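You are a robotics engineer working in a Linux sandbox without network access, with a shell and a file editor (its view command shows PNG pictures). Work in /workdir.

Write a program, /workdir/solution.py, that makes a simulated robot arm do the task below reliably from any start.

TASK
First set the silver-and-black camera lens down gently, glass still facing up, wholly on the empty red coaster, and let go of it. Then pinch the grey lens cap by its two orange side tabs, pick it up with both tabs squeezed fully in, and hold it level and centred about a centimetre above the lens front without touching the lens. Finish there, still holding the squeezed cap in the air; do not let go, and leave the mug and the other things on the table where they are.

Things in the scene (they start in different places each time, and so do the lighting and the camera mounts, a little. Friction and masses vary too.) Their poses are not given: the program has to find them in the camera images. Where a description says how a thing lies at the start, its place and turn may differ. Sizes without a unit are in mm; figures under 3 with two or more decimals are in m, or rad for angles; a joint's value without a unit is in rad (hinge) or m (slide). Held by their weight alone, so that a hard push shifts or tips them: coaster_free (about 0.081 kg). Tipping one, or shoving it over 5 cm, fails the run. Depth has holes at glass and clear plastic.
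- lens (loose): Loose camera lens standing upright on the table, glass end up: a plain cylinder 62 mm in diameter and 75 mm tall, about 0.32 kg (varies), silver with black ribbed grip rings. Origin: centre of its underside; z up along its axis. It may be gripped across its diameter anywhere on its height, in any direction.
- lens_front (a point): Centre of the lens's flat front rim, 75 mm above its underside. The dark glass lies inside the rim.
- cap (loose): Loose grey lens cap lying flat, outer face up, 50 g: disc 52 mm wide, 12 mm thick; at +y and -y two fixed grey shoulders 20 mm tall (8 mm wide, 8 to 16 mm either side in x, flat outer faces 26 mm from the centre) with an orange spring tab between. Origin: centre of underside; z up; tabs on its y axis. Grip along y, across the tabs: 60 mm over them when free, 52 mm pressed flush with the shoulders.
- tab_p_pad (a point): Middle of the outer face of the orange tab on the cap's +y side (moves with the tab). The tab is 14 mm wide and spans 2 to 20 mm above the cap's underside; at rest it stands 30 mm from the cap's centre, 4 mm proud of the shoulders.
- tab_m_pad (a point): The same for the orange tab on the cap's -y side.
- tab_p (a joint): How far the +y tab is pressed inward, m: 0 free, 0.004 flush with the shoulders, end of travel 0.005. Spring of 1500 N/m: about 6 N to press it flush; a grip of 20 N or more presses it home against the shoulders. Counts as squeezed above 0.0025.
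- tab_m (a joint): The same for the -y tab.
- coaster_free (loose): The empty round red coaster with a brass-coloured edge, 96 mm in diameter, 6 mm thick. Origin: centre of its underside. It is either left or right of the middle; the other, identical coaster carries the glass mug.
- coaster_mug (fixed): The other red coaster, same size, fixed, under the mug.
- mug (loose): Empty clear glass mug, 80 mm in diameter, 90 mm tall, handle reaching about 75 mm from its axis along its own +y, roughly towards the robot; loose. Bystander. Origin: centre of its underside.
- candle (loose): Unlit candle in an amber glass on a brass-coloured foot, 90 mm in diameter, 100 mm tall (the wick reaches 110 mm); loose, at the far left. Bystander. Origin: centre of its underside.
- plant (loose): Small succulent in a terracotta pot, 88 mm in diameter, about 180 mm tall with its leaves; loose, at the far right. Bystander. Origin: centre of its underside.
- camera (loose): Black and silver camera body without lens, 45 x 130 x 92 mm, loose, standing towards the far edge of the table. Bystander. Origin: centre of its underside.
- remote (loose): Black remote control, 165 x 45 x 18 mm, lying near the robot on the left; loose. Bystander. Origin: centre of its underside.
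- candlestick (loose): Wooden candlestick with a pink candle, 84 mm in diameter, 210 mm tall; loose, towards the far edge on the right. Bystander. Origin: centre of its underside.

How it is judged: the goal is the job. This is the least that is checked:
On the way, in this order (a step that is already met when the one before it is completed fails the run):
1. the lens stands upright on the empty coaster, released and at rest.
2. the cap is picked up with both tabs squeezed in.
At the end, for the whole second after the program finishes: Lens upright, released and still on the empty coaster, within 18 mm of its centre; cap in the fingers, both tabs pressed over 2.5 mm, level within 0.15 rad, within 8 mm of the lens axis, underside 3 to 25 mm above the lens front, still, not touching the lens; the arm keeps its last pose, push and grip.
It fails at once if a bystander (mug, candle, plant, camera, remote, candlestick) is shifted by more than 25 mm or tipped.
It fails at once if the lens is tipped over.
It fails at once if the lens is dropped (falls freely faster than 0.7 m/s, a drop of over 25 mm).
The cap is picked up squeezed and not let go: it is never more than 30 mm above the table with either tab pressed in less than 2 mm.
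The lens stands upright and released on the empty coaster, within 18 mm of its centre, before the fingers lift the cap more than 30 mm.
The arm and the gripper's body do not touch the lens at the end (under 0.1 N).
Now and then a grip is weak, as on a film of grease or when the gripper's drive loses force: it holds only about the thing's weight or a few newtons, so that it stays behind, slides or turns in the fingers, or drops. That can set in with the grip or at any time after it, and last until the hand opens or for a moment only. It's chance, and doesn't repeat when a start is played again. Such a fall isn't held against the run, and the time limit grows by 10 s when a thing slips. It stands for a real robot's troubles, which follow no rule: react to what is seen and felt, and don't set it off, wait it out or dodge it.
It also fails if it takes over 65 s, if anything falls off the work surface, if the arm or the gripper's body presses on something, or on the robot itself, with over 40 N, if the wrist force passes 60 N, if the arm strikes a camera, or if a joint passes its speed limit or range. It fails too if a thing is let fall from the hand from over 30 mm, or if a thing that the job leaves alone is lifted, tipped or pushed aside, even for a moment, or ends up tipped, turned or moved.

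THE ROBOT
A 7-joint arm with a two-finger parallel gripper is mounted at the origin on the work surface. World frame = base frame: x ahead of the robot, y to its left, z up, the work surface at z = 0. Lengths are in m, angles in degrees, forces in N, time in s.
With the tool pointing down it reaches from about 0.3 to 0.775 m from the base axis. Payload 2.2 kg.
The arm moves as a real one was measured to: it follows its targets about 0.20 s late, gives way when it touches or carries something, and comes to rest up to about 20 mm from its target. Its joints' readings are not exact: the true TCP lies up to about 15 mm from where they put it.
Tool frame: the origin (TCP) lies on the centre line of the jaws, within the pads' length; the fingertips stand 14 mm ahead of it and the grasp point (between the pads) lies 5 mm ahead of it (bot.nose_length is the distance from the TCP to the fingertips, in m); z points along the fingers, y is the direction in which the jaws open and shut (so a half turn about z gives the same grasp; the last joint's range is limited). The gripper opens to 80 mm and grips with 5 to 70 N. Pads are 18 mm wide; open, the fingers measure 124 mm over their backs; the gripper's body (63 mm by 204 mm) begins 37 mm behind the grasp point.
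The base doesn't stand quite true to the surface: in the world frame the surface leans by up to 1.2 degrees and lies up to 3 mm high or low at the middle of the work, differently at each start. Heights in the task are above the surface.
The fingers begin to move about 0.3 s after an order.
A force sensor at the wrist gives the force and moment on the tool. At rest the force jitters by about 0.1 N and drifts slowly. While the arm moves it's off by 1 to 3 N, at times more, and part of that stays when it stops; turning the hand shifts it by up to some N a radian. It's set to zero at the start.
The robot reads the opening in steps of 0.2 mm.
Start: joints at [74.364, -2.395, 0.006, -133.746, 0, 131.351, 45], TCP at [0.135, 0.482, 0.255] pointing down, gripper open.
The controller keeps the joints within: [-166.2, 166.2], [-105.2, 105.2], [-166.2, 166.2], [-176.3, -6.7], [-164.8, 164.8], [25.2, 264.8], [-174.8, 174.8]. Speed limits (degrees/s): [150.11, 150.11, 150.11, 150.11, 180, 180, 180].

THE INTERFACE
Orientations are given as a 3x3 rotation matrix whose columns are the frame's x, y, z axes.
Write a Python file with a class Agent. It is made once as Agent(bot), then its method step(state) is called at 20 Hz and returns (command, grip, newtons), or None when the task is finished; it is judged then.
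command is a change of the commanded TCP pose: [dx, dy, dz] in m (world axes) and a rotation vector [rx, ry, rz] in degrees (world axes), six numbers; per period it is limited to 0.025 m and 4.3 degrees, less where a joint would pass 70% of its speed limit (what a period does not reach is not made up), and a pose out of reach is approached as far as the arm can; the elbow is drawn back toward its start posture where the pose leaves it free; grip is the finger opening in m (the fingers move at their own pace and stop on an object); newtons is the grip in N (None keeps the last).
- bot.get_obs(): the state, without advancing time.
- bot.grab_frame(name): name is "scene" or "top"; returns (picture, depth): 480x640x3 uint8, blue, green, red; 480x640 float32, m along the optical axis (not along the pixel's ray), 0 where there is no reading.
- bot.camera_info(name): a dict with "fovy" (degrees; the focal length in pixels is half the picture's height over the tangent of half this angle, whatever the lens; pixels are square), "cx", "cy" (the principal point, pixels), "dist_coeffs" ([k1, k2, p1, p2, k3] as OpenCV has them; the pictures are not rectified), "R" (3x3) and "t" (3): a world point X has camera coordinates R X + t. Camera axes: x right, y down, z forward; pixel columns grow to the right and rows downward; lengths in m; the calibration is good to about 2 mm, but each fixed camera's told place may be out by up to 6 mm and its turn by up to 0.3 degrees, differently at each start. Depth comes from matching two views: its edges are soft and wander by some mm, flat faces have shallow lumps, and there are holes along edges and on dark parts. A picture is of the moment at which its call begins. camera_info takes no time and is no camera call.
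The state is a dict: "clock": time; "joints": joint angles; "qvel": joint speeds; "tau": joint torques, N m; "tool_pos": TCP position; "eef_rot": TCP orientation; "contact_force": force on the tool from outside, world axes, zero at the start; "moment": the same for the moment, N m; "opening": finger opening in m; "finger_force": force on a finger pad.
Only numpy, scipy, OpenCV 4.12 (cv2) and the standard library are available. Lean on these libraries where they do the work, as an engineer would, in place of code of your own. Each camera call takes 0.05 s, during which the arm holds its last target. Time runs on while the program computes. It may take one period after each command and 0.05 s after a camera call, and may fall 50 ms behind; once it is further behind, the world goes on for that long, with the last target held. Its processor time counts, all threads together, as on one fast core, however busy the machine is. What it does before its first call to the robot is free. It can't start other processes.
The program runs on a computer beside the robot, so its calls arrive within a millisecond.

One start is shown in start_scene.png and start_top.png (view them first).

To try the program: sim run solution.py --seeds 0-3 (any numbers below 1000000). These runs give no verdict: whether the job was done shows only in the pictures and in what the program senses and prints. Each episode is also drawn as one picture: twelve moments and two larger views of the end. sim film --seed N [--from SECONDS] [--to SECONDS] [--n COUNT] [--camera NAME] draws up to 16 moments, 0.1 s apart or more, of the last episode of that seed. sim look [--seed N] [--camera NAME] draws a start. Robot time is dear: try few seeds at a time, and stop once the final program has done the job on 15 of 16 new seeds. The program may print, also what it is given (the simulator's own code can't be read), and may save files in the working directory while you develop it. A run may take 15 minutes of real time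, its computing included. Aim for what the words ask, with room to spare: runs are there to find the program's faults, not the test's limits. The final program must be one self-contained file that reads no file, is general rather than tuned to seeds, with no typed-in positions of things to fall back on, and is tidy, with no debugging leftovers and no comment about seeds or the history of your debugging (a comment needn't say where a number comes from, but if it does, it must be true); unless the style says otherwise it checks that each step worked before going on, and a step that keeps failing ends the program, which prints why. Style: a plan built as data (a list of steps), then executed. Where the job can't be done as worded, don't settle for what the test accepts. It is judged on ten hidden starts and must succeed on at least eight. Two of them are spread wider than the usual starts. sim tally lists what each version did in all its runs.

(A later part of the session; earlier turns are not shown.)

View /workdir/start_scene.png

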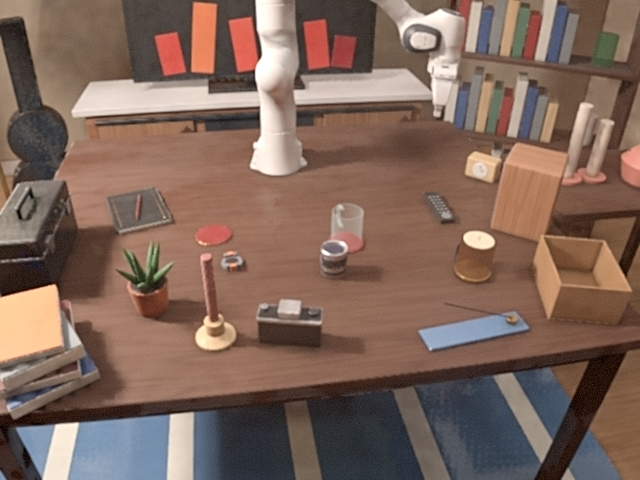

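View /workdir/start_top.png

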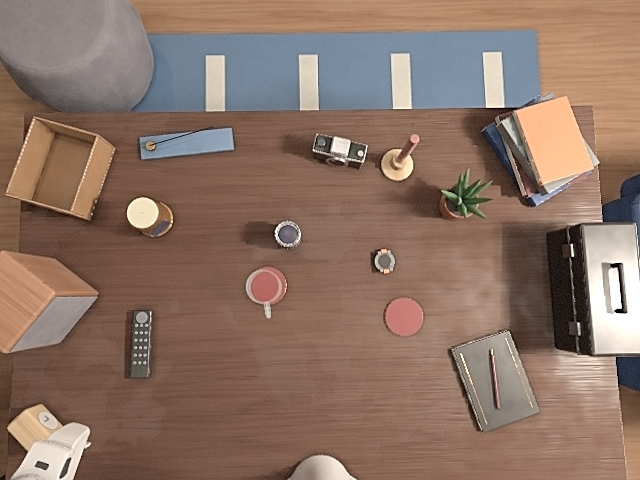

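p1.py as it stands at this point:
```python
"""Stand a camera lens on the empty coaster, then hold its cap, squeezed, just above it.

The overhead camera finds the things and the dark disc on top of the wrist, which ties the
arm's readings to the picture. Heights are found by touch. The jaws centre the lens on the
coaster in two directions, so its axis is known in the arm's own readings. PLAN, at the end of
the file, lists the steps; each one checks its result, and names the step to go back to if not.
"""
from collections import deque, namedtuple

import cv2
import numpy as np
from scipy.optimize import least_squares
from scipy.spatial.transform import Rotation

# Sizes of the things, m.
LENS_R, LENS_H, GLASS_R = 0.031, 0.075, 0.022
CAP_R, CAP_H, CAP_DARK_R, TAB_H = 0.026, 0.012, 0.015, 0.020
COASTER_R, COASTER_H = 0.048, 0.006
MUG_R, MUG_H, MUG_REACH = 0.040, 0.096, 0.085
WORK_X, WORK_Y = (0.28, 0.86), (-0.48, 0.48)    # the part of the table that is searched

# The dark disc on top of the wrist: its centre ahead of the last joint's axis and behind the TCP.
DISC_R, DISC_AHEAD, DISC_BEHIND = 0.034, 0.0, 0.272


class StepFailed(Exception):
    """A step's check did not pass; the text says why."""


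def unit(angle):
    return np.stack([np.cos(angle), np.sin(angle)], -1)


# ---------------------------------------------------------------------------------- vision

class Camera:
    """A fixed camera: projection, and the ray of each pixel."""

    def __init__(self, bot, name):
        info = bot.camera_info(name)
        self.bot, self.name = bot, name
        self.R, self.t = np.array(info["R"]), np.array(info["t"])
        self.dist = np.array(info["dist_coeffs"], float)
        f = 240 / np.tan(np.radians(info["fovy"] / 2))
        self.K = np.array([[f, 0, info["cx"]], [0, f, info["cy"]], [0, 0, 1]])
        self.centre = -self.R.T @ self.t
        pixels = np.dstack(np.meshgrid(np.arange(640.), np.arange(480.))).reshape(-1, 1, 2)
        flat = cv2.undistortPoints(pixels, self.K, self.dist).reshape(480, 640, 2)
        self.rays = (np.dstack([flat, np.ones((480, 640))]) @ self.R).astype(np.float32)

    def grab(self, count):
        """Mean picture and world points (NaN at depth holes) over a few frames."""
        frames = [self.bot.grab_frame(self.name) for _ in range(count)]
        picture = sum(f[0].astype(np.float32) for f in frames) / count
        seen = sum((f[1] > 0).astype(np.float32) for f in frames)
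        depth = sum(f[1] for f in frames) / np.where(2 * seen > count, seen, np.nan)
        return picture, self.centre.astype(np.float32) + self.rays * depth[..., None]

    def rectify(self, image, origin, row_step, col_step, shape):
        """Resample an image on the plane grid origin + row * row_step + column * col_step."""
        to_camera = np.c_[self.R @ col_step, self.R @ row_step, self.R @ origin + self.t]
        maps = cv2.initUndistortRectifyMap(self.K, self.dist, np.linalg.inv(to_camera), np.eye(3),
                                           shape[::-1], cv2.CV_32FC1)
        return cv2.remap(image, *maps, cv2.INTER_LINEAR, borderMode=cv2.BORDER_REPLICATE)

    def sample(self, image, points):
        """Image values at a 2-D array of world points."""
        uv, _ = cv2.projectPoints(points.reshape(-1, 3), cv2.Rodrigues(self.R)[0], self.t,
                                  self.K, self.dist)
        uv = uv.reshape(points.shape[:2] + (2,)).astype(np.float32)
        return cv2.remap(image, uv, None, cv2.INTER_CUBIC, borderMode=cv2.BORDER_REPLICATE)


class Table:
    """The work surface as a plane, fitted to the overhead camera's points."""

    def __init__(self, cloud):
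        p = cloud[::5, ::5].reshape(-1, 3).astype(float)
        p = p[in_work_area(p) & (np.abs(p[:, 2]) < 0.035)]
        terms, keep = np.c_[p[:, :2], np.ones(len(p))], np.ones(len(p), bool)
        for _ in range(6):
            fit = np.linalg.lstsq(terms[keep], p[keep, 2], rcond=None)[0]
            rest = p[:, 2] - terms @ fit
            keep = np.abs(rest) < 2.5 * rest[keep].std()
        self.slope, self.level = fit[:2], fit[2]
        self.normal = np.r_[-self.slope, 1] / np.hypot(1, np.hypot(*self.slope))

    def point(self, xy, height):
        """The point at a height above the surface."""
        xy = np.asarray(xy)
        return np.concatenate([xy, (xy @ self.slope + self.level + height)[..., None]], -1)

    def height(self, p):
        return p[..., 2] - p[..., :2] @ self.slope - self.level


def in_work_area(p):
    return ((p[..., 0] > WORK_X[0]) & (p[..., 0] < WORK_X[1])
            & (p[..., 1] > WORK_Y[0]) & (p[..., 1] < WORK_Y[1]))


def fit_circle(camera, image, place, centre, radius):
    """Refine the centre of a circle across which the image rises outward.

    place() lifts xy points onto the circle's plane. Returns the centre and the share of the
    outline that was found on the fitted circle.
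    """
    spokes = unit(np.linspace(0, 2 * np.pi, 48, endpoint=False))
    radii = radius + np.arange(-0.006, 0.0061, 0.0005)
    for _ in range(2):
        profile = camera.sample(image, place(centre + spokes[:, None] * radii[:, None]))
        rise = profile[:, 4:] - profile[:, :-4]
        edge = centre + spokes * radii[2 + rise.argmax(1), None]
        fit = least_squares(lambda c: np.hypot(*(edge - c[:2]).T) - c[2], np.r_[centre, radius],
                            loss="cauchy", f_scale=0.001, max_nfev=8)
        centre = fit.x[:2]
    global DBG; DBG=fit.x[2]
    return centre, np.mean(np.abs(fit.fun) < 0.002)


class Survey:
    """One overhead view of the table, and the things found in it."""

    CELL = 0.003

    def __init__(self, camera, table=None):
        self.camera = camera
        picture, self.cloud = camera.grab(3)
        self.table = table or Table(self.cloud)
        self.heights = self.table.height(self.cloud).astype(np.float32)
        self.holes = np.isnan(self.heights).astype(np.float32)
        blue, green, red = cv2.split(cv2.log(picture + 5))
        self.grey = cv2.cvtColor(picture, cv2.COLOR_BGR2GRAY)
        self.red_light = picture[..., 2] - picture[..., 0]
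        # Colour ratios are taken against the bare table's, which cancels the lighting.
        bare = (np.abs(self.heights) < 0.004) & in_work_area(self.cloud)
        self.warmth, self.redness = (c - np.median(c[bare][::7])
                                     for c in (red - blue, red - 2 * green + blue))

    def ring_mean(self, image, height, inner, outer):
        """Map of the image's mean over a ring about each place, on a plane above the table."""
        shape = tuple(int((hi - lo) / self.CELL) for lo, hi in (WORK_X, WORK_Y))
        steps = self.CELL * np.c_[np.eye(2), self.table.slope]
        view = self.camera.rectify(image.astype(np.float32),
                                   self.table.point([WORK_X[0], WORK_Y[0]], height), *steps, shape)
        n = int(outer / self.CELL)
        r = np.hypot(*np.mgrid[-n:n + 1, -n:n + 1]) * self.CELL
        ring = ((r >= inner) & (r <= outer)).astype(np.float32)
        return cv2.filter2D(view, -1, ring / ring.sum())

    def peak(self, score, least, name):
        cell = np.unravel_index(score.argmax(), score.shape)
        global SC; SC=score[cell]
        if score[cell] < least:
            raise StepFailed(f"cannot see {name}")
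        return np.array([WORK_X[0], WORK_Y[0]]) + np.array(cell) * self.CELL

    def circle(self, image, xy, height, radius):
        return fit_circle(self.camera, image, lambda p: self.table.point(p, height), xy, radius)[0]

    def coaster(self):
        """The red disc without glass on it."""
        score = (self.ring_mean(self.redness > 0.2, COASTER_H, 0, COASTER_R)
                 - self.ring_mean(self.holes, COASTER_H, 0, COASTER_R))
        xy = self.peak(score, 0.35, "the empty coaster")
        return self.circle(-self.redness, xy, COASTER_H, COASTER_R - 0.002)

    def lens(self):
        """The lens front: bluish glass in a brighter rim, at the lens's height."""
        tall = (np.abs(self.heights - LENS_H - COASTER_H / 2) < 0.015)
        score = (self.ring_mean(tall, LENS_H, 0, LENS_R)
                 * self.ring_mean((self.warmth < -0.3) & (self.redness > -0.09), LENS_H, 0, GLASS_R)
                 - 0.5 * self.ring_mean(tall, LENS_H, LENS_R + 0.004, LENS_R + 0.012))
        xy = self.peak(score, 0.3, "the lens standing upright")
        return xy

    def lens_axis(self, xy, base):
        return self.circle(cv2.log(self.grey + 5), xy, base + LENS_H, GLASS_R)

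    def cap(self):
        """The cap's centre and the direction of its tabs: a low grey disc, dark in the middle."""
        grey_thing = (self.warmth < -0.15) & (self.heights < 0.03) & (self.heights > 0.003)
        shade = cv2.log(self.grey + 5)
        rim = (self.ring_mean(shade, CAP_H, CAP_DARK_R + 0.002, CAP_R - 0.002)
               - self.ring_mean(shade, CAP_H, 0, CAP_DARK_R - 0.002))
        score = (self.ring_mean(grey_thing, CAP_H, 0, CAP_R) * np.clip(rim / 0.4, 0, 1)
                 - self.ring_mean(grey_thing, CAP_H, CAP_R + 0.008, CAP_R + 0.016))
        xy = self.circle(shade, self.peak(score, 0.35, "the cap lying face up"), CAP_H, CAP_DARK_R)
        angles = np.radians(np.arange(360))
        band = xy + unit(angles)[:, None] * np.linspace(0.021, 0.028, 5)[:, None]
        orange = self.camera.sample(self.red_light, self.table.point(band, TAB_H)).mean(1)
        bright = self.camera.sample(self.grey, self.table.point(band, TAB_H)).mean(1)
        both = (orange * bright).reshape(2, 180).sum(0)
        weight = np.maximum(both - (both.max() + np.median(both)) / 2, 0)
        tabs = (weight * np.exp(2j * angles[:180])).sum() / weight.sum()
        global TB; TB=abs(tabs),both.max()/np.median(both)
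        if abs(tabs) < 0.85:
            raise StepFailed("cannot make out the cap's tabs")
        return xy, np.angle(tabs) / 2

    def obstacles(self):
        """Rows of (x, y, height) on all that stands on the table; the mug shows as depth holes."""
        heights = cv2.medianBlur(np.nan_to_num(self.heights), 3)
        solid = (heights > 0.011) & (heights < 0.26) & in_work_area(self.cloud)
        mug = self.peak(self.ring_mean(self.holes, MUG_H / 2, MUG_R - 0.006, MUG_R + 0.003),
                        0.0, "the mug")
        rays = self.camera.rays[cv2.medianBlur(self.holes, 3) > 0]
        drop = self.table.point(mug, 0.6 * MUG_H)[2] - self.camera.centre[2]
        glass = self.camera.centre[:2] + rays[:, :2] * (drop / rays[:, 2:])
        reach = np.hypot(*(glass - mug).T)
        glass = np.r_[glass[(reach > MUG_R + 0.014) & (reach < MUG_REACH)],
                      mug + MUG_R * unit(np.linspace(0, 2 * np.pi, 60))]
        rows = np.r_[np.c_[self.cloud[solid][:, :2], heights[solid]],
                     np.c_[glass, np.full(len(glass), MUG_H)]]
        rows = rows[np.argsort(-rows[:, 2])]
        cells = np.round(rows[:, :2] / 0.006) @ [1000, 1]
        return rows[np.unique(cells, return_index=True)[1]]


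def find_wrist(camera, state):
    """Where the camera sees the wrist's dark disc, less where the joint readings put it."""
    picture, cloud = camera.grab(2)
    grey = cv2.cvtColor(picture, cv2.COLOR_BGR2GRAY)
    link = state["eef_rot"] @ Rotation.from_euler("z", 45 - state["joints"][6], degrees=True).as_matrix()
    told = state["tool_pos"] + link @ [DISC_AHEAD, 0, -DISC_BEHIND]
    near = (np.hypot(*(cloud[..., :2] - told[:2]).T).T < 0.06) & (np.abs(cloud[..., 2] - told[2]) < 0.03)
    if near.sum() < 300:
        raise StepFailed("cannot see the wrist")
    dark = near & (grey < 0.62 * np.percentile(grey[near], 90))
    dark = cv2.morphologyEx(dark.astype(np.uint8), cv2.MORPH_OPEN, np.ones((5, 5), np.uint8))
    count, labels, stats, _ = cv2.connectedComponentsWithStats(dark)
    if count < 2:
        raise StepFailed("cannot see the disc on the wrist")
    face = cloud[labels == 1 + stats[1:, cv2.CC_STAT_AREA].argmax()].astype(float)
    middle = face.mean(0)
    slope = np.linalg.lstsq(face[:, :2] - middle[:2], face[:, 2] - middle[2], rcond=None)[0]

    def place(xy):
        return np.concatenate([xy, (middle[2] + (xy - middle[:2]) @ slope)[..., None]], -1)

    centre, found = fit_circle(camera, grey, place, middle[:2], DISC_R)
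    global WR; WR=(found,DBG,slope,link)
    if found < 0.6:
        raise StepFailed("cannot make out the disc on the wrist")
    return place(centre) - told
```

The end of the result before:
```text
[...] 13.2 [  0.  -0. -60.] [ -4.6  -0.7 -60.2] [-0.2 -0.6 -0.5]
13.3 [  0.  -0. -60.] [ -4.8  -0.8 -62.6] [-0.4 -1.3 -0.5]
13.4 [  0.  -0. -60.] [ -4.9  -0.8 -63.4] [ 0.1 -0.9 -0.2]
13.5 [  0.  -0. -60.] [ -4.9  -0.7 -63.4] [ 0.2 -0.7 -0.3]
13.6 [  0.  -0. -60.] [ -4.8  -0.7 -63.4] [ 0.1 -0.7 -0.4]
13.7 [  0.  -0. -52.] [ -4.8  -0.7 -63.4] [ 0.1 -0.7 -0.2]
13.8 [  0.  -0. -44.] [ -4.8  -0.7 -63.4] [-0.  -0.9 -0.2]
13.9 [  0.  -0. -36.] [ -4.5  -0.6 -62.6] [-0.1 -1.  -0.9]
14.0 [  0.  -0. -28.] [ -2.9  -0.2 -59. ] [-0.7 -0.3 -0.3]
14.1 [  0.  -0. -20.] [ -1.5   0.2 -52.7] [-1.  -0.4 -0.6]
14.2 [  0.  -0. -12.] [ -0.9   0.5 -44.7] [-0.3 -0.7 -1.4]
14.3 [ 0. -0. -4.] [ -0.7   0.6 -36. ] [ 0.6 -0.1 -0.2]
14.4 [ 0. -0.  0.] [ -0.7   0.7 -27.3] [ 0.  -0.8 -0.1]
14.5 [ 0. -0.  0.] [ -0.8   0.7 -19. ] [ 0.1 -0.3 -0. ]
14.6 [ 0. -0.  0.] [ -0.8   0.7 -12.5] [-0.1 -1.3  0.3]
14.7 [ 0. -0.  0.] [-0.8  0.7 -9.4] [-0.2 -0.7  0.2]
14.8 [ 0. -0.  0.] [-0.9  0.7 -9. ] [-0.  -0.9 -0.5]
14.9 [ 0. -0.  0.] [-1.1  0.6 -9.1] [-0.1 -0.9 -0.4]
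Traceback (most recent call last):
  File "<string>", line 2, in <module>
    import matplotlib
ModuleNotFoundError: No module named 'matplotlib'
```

```bash
cd /workdir; python3 - <<'E'
s=open('p1.py').read()
import re
s=re.sub(r'\n *global (DBG|SC|TB|WR);[^\n]*','',s)
s=s.replace("CAP_DARK_R, TAB_H = 0.026, 0.012, 0.015","CAP_DARK_R, TAB_H = 0.026, 0.012, 0.016").replace("0.031, 0.075, 0.022","0.031, 0.075, 0.023")
a=s.index("    def coaster(self):");b=s.index("    def cap(self):")
s=s[:a]+'''    def coaster(self):
        """The red disc without glass on it; found by its outer band, which a lens leaves in view."""
        band = (COASTER_H, LENS_R, COASTER_R)
        score = self.ring_mean(self.redness > 0.2, *band) - 2 * self.ring_mean(self.holes, *band)
        xy = self.peak(score, 0.25, "the empty coaster")
        return self.circle(-self.redness, xy, COASTER_H, COASTER_R - 0.002)

    def lens(self, coaster):
        """The lens's axis and the height it stands on: bluish glass in a brighter rim."""
        tall = np.abs(self.heights - LENS_H - COASTER_H / 2) < 0.015
        bluish = (self.warmth < -0.3) & (self.redness > -0.09)
        score = (self.ring_mean(tall, LENS_H, 0, LENS_R) * self.ring_mean(bluish, LENS_H, 0, GLASS_R)
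                 - 0.5 * self.ring_mean(tall, LENS_H, LENS_R + 0.004, LENS_R + 0.012))
        xy = self.peak(score, 0.3, "the lens standing upright")
        base = COASTER_H if np.hypot(*(xy - coaster)) < COASTER_R else 0.0
        inside = xy + 0.6 * GLASS_R * unit(np.arange(12.))[None]
        glass = np.median(self.camera.sample(self.grey, self.table.point(inside, base + LENS_H)))
        rim = np.minimum(self.grey, 1.6 * glass)    # glints would pull the edge outward
        return self.circle(rim, xy, base + LENS_H, GLASS_R), base

'''+s[b:]
s=s.replace("""    link = state["eef_rot"] @ Rotation.from_euler("z", 45 - state["joints"][6], degrees=True).as_matrix()
    told = state["tool_pos"] + link @ [DISC_AHEAD, 0, -DISC_BEHIND]
""","""    told = state["tool_pos"] + wrist_frame(state) @ disc
""").replace("def find_wrist(camera, state):",'''def wrist_frame(state):
    """The tool frame without the last joint's turn: x points away from the base."""
    turn = Rotation.from_euler("z", 45 - state["joints"][6], degrees=True)
    return state["eef_rot"] @ turn.as_matrix()


def find_wrist(camera, state, disc):''')
s=s.replace("""# The dark disc on top of the wrist: its centre ahead of the last joint's axis and behind the TCP.
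DISC_R, DISC_AHEAD, DISC_BEHIND = 0.034, 0.0, 0.272
""","""# The dark disc on top of the wrist: its radius, and its centre in the wrist frame.
DISC_R, DISC_CENTRE = 0.034, (0.0, 0.0, -0.272)

# The hand as boxes: half size along tool x and y, and the underside's height over the TCP.
NOSE = 0.014
HAND = [(0.011, 0.062, -NOSE), (0.032, 0.102, 0.032), (0.050, 0.115, 0.090)]
OPEN = 0.080
GRIP_N, NUDGE_N = 35.0, 10.0

LENS_GRIP = LENS_H - 0.015      # TCP over the lens's underside
LENS_NUDGE = LENS_H - 0.003     # the same, for the centring pinch
LENS_LIFT = 0.042               # more than the fingers overlap it, so a lens left behind is felt
CAP_GRIP = NOSE + 0.003         # TCP over the cap's underside
CAP_GAP = 0.011                 # the cap's underside over the lens front, at the end
LENS_WIDTH, CAP_WIDTH = (0.057, 0.066), (0.0495, 0.0545)    # openings of a good grip
ROOM, LEAST_ROOM = 0.020, 0.007     # wanted and least clearance from other things
LOOK_POSE = (0.31, 0.0, 0.20)       # the hand here hides nothing from the overhead camera
PERIOD = 0.05
ATTEMPTS = 3
""")
s+='''

# ---------------------------------------------------------------------------------- clearance

def clearance(poses, obstacles, load=None):
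    """Distance from the hand, and from a load box in it, to the nearest obstacle point.

    poses are rows of (x, y, TCP height, yaw).
    """
    poses = np.atleast_2d(poses)
    low, high = poses[:, :2].min(0) - 0.17, poses[:, :2].max(0) + 0.17
    near = obstacles[((obstacles[:, :2] > low) & (obstacles[:, :2] < high)).all(1)]
    dx, dy = near[:, 0] - poses[:, :1], near[:, 1] - poses[:, 1:2]
    cos, sin = np.cos(poses[:, 3:]), np.sin(poses[:, 3:])
    u, v = np.abs(dx * cos + dy * sin), np.abs(dx * sin - dy * cos)
    below = poses[:, 2:3] - near[:, 2]
    gaps = [np.maximum(u - hx, 0) ** 2 + np.maximum(v - hy, 0) ** 2 + np.maximum(below + z, 0) ** 2
            for hx, hy, z in HAND]
    if load:
        gaps.append(np.maximum(np.hypot(dx, dy) - load[0], 0) ** 2
                    + np.maximum(below - load[1], 0) ** 2)
    return np.sqrt(np.min(gaps, axis=(0, 2), initial=1.0))


def outline(xy, radius, height):
    """Obstacle points for a round thing."""
    ring = xy + radius * unit(np.linspace(0, 2 * np.pi, 36, endpoint=False))
    return np.c_[np.r_[ring, [xy]], np.full(37, height)]


def within_wrist_range(xy, yaw):
    turn = np.degrees(yaw - np.arctan2(xy[1], xy[0]))
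    return (turn > -105) & (turn < 190)


def plan_route(start, goal, obstacles, load):
    """The lowest, straightest clear way between two poses: (height, bend) of a level arc."""
    span = goal[:2] - start[:2]
    length = np.hypot(*span) + HAND[1][1] * abs(goal[3] - start[3])
    s = np.linspace(0, 1, int(length / 0.015) + 3)[:, None]
    side = np.array([-span[1], span[0]]) / max(np.hypot(*span), 1e-6)
    options = [(rise, bend) for rise in np.arange(0, 0.23, 0.02)
               for bend in ((0, 0.03, -0.03, 0.06, -0.06, 0.09, -0.09) if load else (0,))]
    for rise, bend in sorted(options, key=lambda o: 3 * o[0] + abs(o[1])):
        poses = start + s * (goal - start)
        poses[:, :2] += 4 * s * (1 - s) * bend * side
        poses[:, 2] = max(start[2], goal[2]) + rise
        gaps = clearance(poses, obstacles, load)
        needed = np.minimum(0.8 * gaps[0] + 0.3 * length * s, 0.8 * gaps[-1] + 0.3 * length * (1 - s))
        reach = np.hypot(poses[:, 0], poses[:, 1])
        if (np.all(gaps >= np.clip(needed.ravel(), 0.004, ROOM))
                and reach.min() > min(0.3, reach[[0, -1]].min()) - 0.03 and reach.max() < 0.77):
            return poses[0, 2], bend * side
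    raise StepFailed("no clear way for the hand")


# ---------------------------------------------------------------------------------- motion

class Arm:
    """Makes the arm's readings follow a reference pose (x, y, z, yaw), hand square to the table.

    The arm lags and sticks, so a PI loop compares it with the reference of a moment ago.
    The moves are generators that yield once per period.
    """

    LAG = 5     # periods

    def __init__(self, state):
        self.state = state
        self.sent_pos, self.sent_rot = state["tool_pos"].copy(), Rotation.from_matrix(state["eef_rot"])
        self.lean = Rotation.identity()
        self.ref = self.pose
        self.past = deque([self.ref] * self.LAG, self.LAG)
        self.bias = np.zeros(6)
        self.servo = False
        self.grip, self.newtons = OPEN, GRIP_N
        self.width = None       # range of the opening while a thing is held

    @property
    def pose(self):
        rot = self.lean.inv().as_matrix() @ self.state["eef_rot"]
        yaw = np.arctan2(rot[1, 0], rot[0, 0])
        return np.r_[self.state["tool_pos"], (yaw + 0.75 * np.pi) % (2 * np.pi) - 0.75 * np.pi]

    @property
    def force(self):
        return np.array(self.state["contact_force"])

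    def orientation(self, yaw):
        return self.lean * Rotation.from_euler("xz", [np.pi, yaw])

    def command(self):
        """This period's change of the commanded pose, and the grip."""
        due = self.past[0]
        self.past.append(self.ref.copy())
        error = np.zeros(6)
        if self.servo:
            twist = self.orientation(due[3]) * Rotation.from_matrix(self.state["eef_rot"]).inv()
            rate = (self.ref - due) * [1, 1, 1, 0.05] / (self.LAG * PERIOD)
            calm = 1 / (1 + (np.linalg.norm(rate) / 0.07) ** 2)
            error = calm * np.r_[due[:3] - self.state["tool_pos"], 0.5 * twist.as_rotvec()]
            self.bias += 0.17 * error
        trim = self.bias + 0.6 * error
        shift = self.ref[:3] + trim[:3] - self.sent_pos
        turn = (Rotation.from_rotvec(trim[3:]) * self.orientation(self.ref[3])
                * self.sent_rot.inv()).as_rotvec(degrees=True)
        shift *= min(1, 0.024 / max(np.linalg.norm(shift), 1e-9))
        turn *= min(1, 4.2 / max(np.linalg.norm(turn), 1e-9))
        self.sent_pos = self.sent_pos + shift
        self.sent_rot = Rotation.from_rotvec(turn, degrees=True) * self.sent_rot
        return np.r_[shift, turn], self.grip, self.newtons

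    def stop(self):
        """Stay where the arm is now, and stop pushing."""
        self.ref = self.pose
        self.past.extend([self.ref] * self.LAG)
        self.servo = False

    def tick(self):
        """Let one period pass, watching the grip and the wrist force."""
        yield
        if self.width and not self.width[0] < self.state["opening"] < self.width[1]:
            raise StepFailed(f"the grip gave way (opening {1000 * self.state['opening']:.1f} mm)")
        if self.servo and np.linalg.norm(self.force) > 22:
            raise StepFailed("the hand ran into something")

    def wait(self, seconds):
        for _ in range(round(seconds / PERIOD)):
            yield from self.tick()

    def move(self, goal, speed=0.35, bend=(0, 0)):
        """A smooth move with the given top speed, bowed sideways by bend."""
        start, step = self.ref.copy(), goal - self.ref
        length = np.linalg.norm(step[:3]) + np.hypot(*bend)
        seconds = max(1.5 * length / speed, np.sqrt(5 * length), 1.5 * abs(step[3]) / np.radians(78))
        self.servo = True
        for u in np.linspace(0, 1, int(seconds / PERIOD) + 2)[1:]:
            s = u * u * (3 - 2 * u)
            self.ref = start + s * step + 4 * s * (1 - s) * np.r_[bend, 0, 0]
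            yield from self.tick()

    def settle(self, tolerance=0.0012, seconds=2.0):
        """Wait until the arm is at rest on its reference."""
        self.servo = True
        for _ in range(round(seconds / PERIOD)):
            before = self.pose
            yield from self.tick()
            error = (self.pose - self.ref) * [1, 1, 0.7, 0.04]
            if (np.linalg.norm(error) < tolerance
                    and np.linalg.norm(self.pose[:3] - before[:3]) < 0.25 * tolerance):
                return
        if np.linalg.norm(error) > tolerance + 0.004:
            raise StepFailed("the arm does not reach its target")

    def lower(self, z, speed, newtons):
        """Go straight down to z, or until pushed back; returns whether it touched."""
        recent = deque([self.force[2]] * 16, 16)
        self.servo = True
        for _ in range(int((self.ref[2] - z) / speed / PERIOD) + 1 + self.LAG):
            self.ref = np.r_[self.ref[:2], max(z, self.ref[2] - speed * PERIOD), self.ref[3]]
            yield from self.tick()
            free = np.median(recent)
            if self.force[2] - free > newtons and recent[-1] - free > 0.3 * newtons:
                self.stop()
                return True
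            recent.append(self.force[2])
        return False

    def jaws(self, grip, newtons=GRIP_N):
        """Open or close with the arm held still, until the fingers have stopped."""
        self.grip, self.newtons, self.width, self.servo = grip, newtons, None, False
        yield from self.wait(0.35)
        recent = deque([np.inf], 3)
        for _ in range(50):
            yield from self.tick()
            recent.append(self.state["opening"])
            done = recent[-1] > OPEN - 0.003 if grip else recent[-1] < OPEN - 0.008
            if done and np.ptp(recent) < 0.0005:
                return

    def grasp(self, width, name, newtons=GRIP_N):
        """Close on a thing, check its width, and keep watching that from now on."""
        yield from self.jaws(0.0, newtons)
        if not width[0] < self.state["opening"] < width[1]:
            raise StepFailed(f"bad grip on {name} (opening {1000 * self.state['opening']:.1f} mm)")
        self.width = width
        self.stop()


# ---------------------------------------------------------------------------------- the job

class Job:
    """The steps of the task. Poses here are (x, y, TCP height, yaw) as the camera sees them."""

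    def __init__(self, bot, top, scene, arm):
        self.top, self.scene, self.arm = top, scene, arm
        self.table = self.clutter = None
        self.disc = np.array(DISC_CENTRE)
        self.offset = np.zeros(3)   # seen place of the TCP, less its reading
        self.pinches = []           # (state, offset) at grips that centred the lens on the coaster

    def reading(self, pose):
        return np.r_[self.table.point(pose[:2], pose[2]) - self.offset, pose[3]]

    def seen(self, reading):
        p = reading[:3] + self.offset
        return np.r_[p[:2], self.table.height(p), reading[3]]

    def obstacles(self, lens=True, cap=TAB_H):
        parts = [self.clutter]
        if lens:
            parts.append(outline(self.lens, LENS_R, self.lens_base + LENS_H))
        if cap:
            parts.append(outline(self.cap, CAP_R + 0.005, cap))
        return np.concatenate(parts)

    def go(self, xy, height, yaw, speed=0.35):
        yield from self.arm.move(self.reading(np.r_[xy, height, yaw]), speed)

    def rise(self, height, speed=0.25):
        here = self.seen(self.arm.ref)
        if abs(height - here[2]) > 0.002:
            yield from self.go(here[:2], height, here[3], speed)

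    def travel(self, goal, obstacles, load=None, speed=0.35):
        """Up as far as needed, across, and down. The load is (radius, depth under the TCP)."""
        start = self.seen(self.arm.ref)
        level, bend = plan_route(start, goal, obstacles, load)
        slant = start + np.linspace(0, 1, 30)[:, None] * (goal - start)
        if not load and clearance(slant, obstacles).min() > 1.4 * ROOM:
            yield from self.arm.move(self.reading(goal), speed)
            return
        yield from self.rise(level, speed)
        yield from self.arm.move(self.reading(np.r_[goal[:2], level, goal[3]]), speed, bend)
        yield from self.rise(goal[2], speed)

    def best_yaw(self, xy, height, yaws, obstacles, near, bonus=0):
        """The yaw with room for the hand that is closest to near, and its clearance."""
        gaps = clearance([np.r_[xy, height, yaw] for yaw in yaws], obstacles)
        merit = (np.minimum(gaps, 1.5 * ROOM) + bonus - 0.003 * np.abs(yaws - near)
                 - (gaps < LEAST_ROOM) - 2 * ~within_wrist_range(xy, yaws))
        return yaws[merit.argmax()], gaps[merit.argmax()]

    def sight_hand(self):
        """Tie the arm's readings to the overhead picture, at the place where it is now."""
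        yield from self.arm.settle(0.004)
        self.arm.servo = False
        yield from self.arm.wait(0.1)
        self.offset = find_wrist(self.top, self.arm.state, self.disc)

    def survey(self):
        view = Survey(self.top, self.table)
        self.table = view.table
        self.coaster = view.coaster()
        self.lens, self.lens_base = view.lens(self.coaster)
        self.cap, tabs = view.cap()
        self.tab_yaw = tabs + np.pi / 2
        if self.clutter is None:
            points = view.obstacles()
            self.clutter = points[(np.hypot(*(points[:, :2] - self.lens).T) > LENS_R + 0.011)
                                  & (np.hypot(*(points[:, :2] - self.cap).T) > CAP_R + 0.015)]
            self.arm.lean = Rotation.from_rotvec(np.cross([0, 0, 1], self.table.normal))

    def withdraw(self):
        """Open the hand, and take it up and out of the camera's way."""
        if self.arm.grip < OPEN:
            yield from self.arm.jaws(OPEN)
        if self.clutter is not None:
            here = self.seen(self.arm.ref)
            yield from self.rise(max(here[2], COASTER_H + LENS_H + NOSE + 1.5 * ROOM))
            yaw = np.clip(here[3], -0.8, 0.8)
            yield from self.travel(np.r_[LOOK_POSE, yaw], self.obstacles())
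        yield from self.arm.wait(0.2)

    # The lens.

    def look(self):
        yield from self.arm.wait(PERIOD)
        self.survey()

    def grip_lens(self):
        others = self.obstacles(lens=False)
        height = self.lens_base + LENS_GRIP
        yaws = np.radians(np.arange(-90, 150, 5))
        yaw, room = self.best_yaw(self.lens, height, yaws, others, near=0.0)
        if room < LEAST_ROOM:
            raise StepFailed("no room for the hand round the lens")
        above = self.lens_base + LENS_H + NOSE
        yield from self.travel(np.r_[self.lens, above + 0.04, yaw], self.obstacles())
        yield from self.sight_hand()
        yield from self.go(self.lens, above + 0.012, yaw)
        yield from self.arm.settle(0.002)
        if (yield from self.arm.lower(self.reading(np.r_[self.lens, height, yaw])[2], 0.04, 4.5)):
            raise StepFailed("a finger came down on the lens")
        yield from self.arm.settle(0.002)
        yield from self.arm.grasp(LENS_WIDTH, "the lens")

    def quarter_turn(self, xy, yaw, obstacles):
        """The better of the two quarter turns about the standing lens, and the room it has."""
        turns = []
        for end in (yaw + np.pi / 2, yaw - np.pi / 2):
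            sweep = [np.r_[xy, COASTER_H + LENS_NUDGE, y] for y in np.linspace(yaw, end, 7)]
            room = clearance(sweep, obstacles).min() if within_wrist_range(xy, end) else 0.0
            turns.append((min(room, ROOM), -abs(end), end))
        room, _, end = max(turns)
        return end, room

    def carry_lens(self):
        others = self.obstacles(lens=False, cap=LENS_LIFT)      # go round the cap, not over it
        yield from self.rise(LENS_GRIP + LENS_LIFT, 0.12)
        yield from self.arm.wait(0.35)
        yaws = np.radians(np.arange(-90, 150, 10))
        bonus = np.array([self.quarter_turn(self.coaster, y, others)[1] for y in yaws]) / 2
        yaw, room = self.best_yaw(self.coaster, COASTER_H + LENS_GRIP, yaws, others,
                                  self.arm.ref[3], bonus)
        if room < LEAST_ROOM:
            raise StepFailed("no room for the hand over the coaster")
        yield from self.travel(np.r_[self.coaster, LENS_GRIP + LENS_LIFT, yaw], others,
                               (LENS_R, LENS_GRIP), 0.22)

    def set_lens_down(self):
        yield from self.sight_hand()
        goal = self.reading(np.r_[self.coaster, COASTER_H + LENS_GRIP, self.arm.ref[3]])
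        yield from self.arm.move(np.r_[goal[:2], self.arm.ref[2], goal[3]])
        if not ((yield from self.arm.lower(goal[2] + 0.010, 0.035, 3.0))
                or (yield from self.arm.lower(goal[2] - 0.014, 0.015, 3.0))):
            raise StepFailed("the lens did not meet the coaster")
        yield from self.arm.wait(0.25)
        self.pinches = [self.arm.state]
        self.lens, self.lens_base = self.seen(self.arm.pose)[:2], COASTER_H
        yield from self.arm.jaws(OPEN)

    def centre_lens(self):
        """A light pinch across the first one puts the lens on the tool's axis both ways."""
        yaw, room = self.quarter_turn(self.lens, self.arm.ref[3], self.obstacles(lens=False))
        if room > 1.5 * LEAST_ROOM:
            yield from self.rise(COASTER_H + LENS_NUDGE)
            yield from self.go(self.lens, COASTER_H + LENS_NUDGE, yaw)
            yield from self.arm.settle(0.002)
            yield from self.arm.grasp(LENS_WIDTH, "the lens", NUDGE_N)
            self.pinches.append(self.arm.state)
        self.offset = find_wrist(self.top, self.arm.state, self.disc)
        yield from self.withdraw()

    def check_lens(self):
        """See the lens on the coaster, and learn from its place where the jaws truly were."""
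        self.survey()
        off = np.hypot(*(self.lens - self.coaster))
        if off > COASTER_R - LENS_R - 0.005:
            raise StepFailed(f"the lens stands {1000 * off:.0f} mm off the coaster's centre")
        miss = np.zeros(3)
        for state in self.pinches:
            across = state["eef_rot"][:2, 1]
            miss[:2] += across * (across @ (self.lens - state["tool_pos"][:2] - self.offset[:2]))
        if np.linalg.norm(miss) < 0.012:
            self.disc -= wrist_frame(self.pinches[-1]).T @ miss
            self.offset = self.offset + miss
        yield from self.arm.wait(PERIOD)

    # The cap.

    def look_for_cap(self):
        self.survey()
        yield from self.arm.wait(PERIOD)

    def cap_yaw(self, yaws):
        return self.best_yaw(self.cap, NOSE, yaws, self.obstacles(cap=None), near=0.3)

    def tab_yaws(self):
        return self.tab_yaw + np.pi * np.arange(-2, 2)

    def close_on_cap(self, yaw):
        """Straddle the cap, feel for the table, and close just above it."""
        yield from self.travel(np.r_[self.cap, NOSE + TAB_H + 0.03, yaw], self.obstacles())
        yield from self.sight_hand()
        yield from self.go(self.cap, NOSE + TAB_H + 0.008, yaw)
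        yield from self.arm.settle(0.0015)
        goal = self.reading(np.r_[self.cap, NOSE, yaw])
        if not (yield from self.arm.lower(goal[2] - 0.014, 0.022, 3.0)):
            raise StepFailed("the fingers did not meet the table")
        high = self.arm.pose[2] - goal[2]
        if high > 0.009:
            raise StepFailed("a finger came down on the cap")
        self.offset[2] -= high
        self.disc[2] -= high
        yield from self.go(self.cap, CAP_GRIP, yaw)
        yield from self.arm.settle(0.0012)
        yield from self.arm.grasp(CAP_WIDTH, "the cap")
        self.cap_depth = self.seen(self.arm.pose)[2]

    def make_room_for_cap(self):
        """If the hand cannot get at the tabs, take the cap by its rim and move it clear."""
        tab_yaw, room = self.cap_yaw(self.tab_yaws())
        if room >= LEAST_ROOM:
            return
        rim_yaws = (self.tab_yaws()[:, None] + np.radians([90, 78, 102, 66, 114])).ravel()
        yaw, room = self.cap_yaw(rim_yaws)
        others = self.obstacles(cap=None)
        spots = [self.cap + r * unit(a) for r in (0.015, 0.03, 0.045, 0.06, 0.08)
                 for a in np.linspace(0, 2 * np.pi, 16, endpoint=False)]
        for spot in spots if room >= LEAST_ROOM else []:
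            way = [np.r_[xy, NOSE, yaw] for xy in np.linspace(self.cap, spot, 6)]
            if (clearance(np.r_[spot, NOSE, tab_yaw], others)[0] > ROOM
                    and clearance(way, others, (CAP_R + 0.005, NOSE)).min() >= LEAST_ROOM
                    and np.hypot(*(spot - self.coaster)) > COASTER_R + HAND[0][1] + 0.01
                    and spot[0] > LOOK_POSE[0] + 0.07):
                break
        else:
            raise StepFailed("no room for the hand round the cap")
        yield from self.close_on_cap(yaw)
        yield from self.rise(self.cap_depth + 0.010)
        yield from self.go(spot, self.cap_depth + 0.010, yaw, 0.1)
        yield from self.rise(self.cap_depth)
        yield from self.arm.settle(0.002)
        self.cap = spot
        yield from self.withdraw()
        self.survey()

    def pinch_cap(self):
        yaw, room = self.cap_yaw(self.tab_yaws())
        if room < LEAST_ROOM:
            raise StepFailed("no room for the hand at the cap's tabs")
        yield from self.close_on_cap(yaw)

    def carry_cap(self):
        height = COASTER_H + LENS_H + self.cap_depth + CAP_GAP
        sight = self.scene.centre[:2] - self.lens
        facing = np.arctan2(sight[1], sight[0])
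        yaws = facing + np.radians(np.arange(-90, 200, 10))
        yaw, _ = self.best_yaw(self.lens, height, yaws, self.clutter, facing)
        yield from self.rise(self.cap_depth + 0.025, 0.08)
        yield from self.travel(np.r_[self.lens, height + 0.015, yaw], self.obstacles(cap=None),
                               (CAP_R + 0.005, self.cap_depth), 0.25)

    def hold_cap(self):
        yield from self.sight_hand()
        self.snap('above')
        yield from self.go(self.lens, COASTER_H + LENS_H + self.cap_depth + CAP_GAP,
                           self.arm.ref[3], 0.04)
        yield from self.arm.settle(0.0008, 2.5)
        self.arm.servo = False
        yield from self.arm.wait(0.3)
        self.snap('final')

    def put_cap_back(self):
        """Lay a cap that is still in the fingers where it came from, and withdraw."""
        self.arm.width = None
        if self.arm.grip < OPEN and self.arm.state["opening"] > CAP_WIDTH[0] - 0.005:
            here = self.seen(self.arm.ref)
            if here[2] > CAP_GRIP + 0.005:
                yaw, _ = self.cap_yaw(self.tab_yaws())
                yield from self.travel(np.r_[self.cap, CAP_GRIP + 0.02, yaw],
                                       self.obstacles(cap=None), (CAP_R + 0.005, CAP_GRIP + 0.01))
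                yield from self.arm.lower(self.reading(np.r_[self.cap, CAP_GRIP, yaw])[2], 0.03, 3.0)
        yield from self.withdraw()
        self.survey()

    def snap(self, name):
        pass


Step = namedtuple("Step", "name action recover resume")

PLAN = [
    Step("look over the table", Job.look, Job.withdraw, "look over the table"),
    Step("grip the lens", Job.grip_lens, Job.withdraw, "look over the table"),
    Step("carry the lens", Job.carry_lens, Job.withdraw, "look over the table"),
    Step("set the lens down", Job.set_lens_down, Job.withdraw, "look over the table"),
    Step("centre the lens", Job.centre_lens, Job.withdraw, "look over the table"),
    Step("check the lens", Job.check_lens, Job.withdraw, "look over the table"),
    Step("make room for the cap", Job.make_room_for_cap, Job.put_cap_back, "make room for the cap"),
    Step("pinch the cap", Job.pinch_cap, Job.put_cap_back, "make room for the cap"),
    Step("carry the cap", Job.carry_cap, Job.put_cap_back, "make room for the cap"),
    Step("hold the cap over the lens", Job.hold_cap, Job.put_cap_back, "make room for the cap"),
]


def execute(plan, job):
    """Run the steps in order; after a failure recover and resume, or give up and say why."""
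    names = [step.name for step in plan]
    failures = dict.fromkeys(names, 0)
    index = 0
    while index < len(plan):
        step = plan[index]
        try:
            yield from step.action(job)
            index += 1
        except StepFailed as problem:
            failures[step.name] += 1
            print(f"{job.arm.state['clock']:.1f} s, {step.name}: {problem}")
            if failures[step.name] == ATTEMPTS:
                print(f"Giving up: '{step.name}' failed {ATTEMPTS} times.")
                return
            job.arm.stop()
            try:
                yield from step.recover(job)
            except StepFailed as reason:
                print(f"Giving up: cannot recover, {reason}.")
                return
            index = names.index(step.resume)
    print("Done: the lens is on the coaster and the squeezed cap is held above it.")


class Agent:
    def __init__(self, bot):
        top, scene = Camera(bot, "top"), Camera(bot, "scene")
        self.arm = Arm(bot.get_obs())
        self.run = execute(PLAN, Job(bot, top, scene, self.arm))

    def step(self, state):
        self.arm.state = state
        try:
            next(self.run)
        except StopIteration:
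            return None
        return self.arm.command()
'''
open('solution.py','w').write(s)
E
cat > dbg_tail.py <<'E'

import pickle as _pk, time as _tm
np.set_printoptions(precision=1,suppress=True,linewidth=170)
_REC=dict(log=[],snaps={},frames=[])
def _snap(self,name):
    _REC['snaps'][name]=dict(st=self.arm.state,scene=[self.scene.bot.grab_frame('scene') for _ in range(2)],lens=self.lens,offset=self.offset.copy(),depth=getattr(self,'cap_depth',0),table=(self.table.slope,self.table.level))
Job.snap=_snap
_g=Camera.grab
def _grab(self,n):
    r=_g(self,n);_REC['frames'].append((self.name,_JOB.arm.state,r[0].astype('u1'),r[1].astype('f2')));return r
Camera.grab=_grab
def _wrap(st):
    def act(job):
        global _JOB;_JOB=job;d0=job.disc.copy()
        yield from st.action(job)
        a=job.arm;x=''
        if 'look' in st.name or 'check the l' in st.name: x=f"lens {job.lens*1e3} coaster {job.coaster*1e3} cap {job.cap*1e3} {np.degrees(job.tab_yaw):.0f}"
        if (d0!=job.disc).any(): x+=f" DISC {job.disc*1e3}"
        print(f"{a.state['clock']:5.1f} {st.name[:18]:18} at {job.seen(a.pose)*[1e3,1e3,1e3,57.3]} off {job.offset*1e3} w {a.state['opening']*1e3:.1f} ff {a.state['finger_force']:.0f} F {a.force}",x)
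    return st._replace(action=act)
PLAN[:]=[_wrap(s) for s in PLAN]
_A=Agent
class Agent(_A):
    def __init__(s,bot):
        super().__init__(bot);_REC['info']={n:bot.camera_info(n) for n in('top','scene')}
    def step(s,st):
        r=super().step(st);_REC['log'].append((st,s.arm.ref.copy(),s.arm.sent_pos.copy()))
        if r is None:
            n='%.0f'%(abs(_REC['info']['top']['t'][0])*1e6);print('rec',n);_pk.dump(_REC,open(f'/workdir/data/r{n}.pkl','wb'))
        return r
E
cat > r.sh <<'E'
cat solution.py dbg_tail.py $2 > dbg.py; sim run dbg.py --seeds $1
E
bash r.sh 2
```

```text
seed 2: ran (50.34 s, 0.14 s of it while the program computed)
  peaks (forces smoothed over 0.04 s; joint_speed as a share of its limit): {'wrist_N': 10.1, 'joint_speed': 0.48}
  printed:
      0.1 look over the tabl at [134.1 479.2 242.6  74.4] off [0. 0. 0.] w 80.5 ff 0 F [ 0.  0. -0.] lens [ 563.9 -126.2] coaster [ 561.6 -281.5] cap [512.9 -13.1] 131
      7.9 grip the lens      at [ 564.1 -126.5   59.3   -0. ] off [2.3 1.2 6.7] w 61.1 ff 35 F [-2.  -0.3  1.8] 
      9.9 carry the lens     at [ 552.6 -266.1  105.4   -1.3] off [2.3 1.2 6.7] w 61.1 ff 35 F [-1.3 -2.4 -4.2] 
     13.7 set the lens down  at [ 564.2 -283.1   67.1    0.4] off [2.1 3.  6.2] w 80.0 ff 0 F [-0.9 -0.5 -0.1] 
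     20.5 centre the lens    at [309.7  -3.3 202.8 -46.9] off [2.  3.7 7.3] w 80.0 ff 0 F [-1.7  0.4 -0.5] 
     20.7 check the lens     at [302.5   2.3 201.9 -46.3] off [0.1 7.7 7.3] w 80.0 ff 0 F [-1.4  0.1  0.2] lens [ 560.4 -277.5] coaster [ 561.  -280.9] cap [513.2 -13.1] 131 DISC [   3.8    2.4 -272.1]
     20.7 make room for the  at [302.5   2.3 201.9 -46.3] off [0.1 7.7 7.3] w 80.0 ff 0 F [-1.4  0.1  0.2] 
    26.1 s, pinch the cap: a finger came down on the cap
     28.1 make room for the  at [312.1  -0.8 201.1 -46.8] off [-1.7  3.7  8.3] w 80.0 ff 0 F [-2.3 -0.2  0.7] 
    33.6 s, pinch the cap: a finger came down on the cap
     35.6 make room for the  at [312.1   0.4 201.1 -47.1] off [-1.8  3.4  8.8] w 80.0 ff 0 F [-2.8  0.2  0.7] 
     43.9 pinch the cap      at [513.8 -13.   16.7 -48.7] off [-1.7  3.2 -0.8] w 51.8 ff 35 F [-1.6 -0.   0.2]  DISC [   3.8    2.4 -280.8]
     46.7 carry the cap      at [ 548.2 -263.9  128.1    1.9] off [-1.7  3.2 -0.8] w 51.8 ff 35 F [-0.8 -1.2 -0.8] 
     48.9 hold the cap over  at [ 560.1 -277.9  108.3    6.3] off [ 0.2  7.4 -2. ] w 51.8 ff 35 F [-0.8 -0.4 -0.6] 
    Done: the lens is on the coaster and the squeezed cap is held above it.
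    rec 16423
seed 2 drawn, picture: /workdir/pics/film_14_2.png
1 run
```

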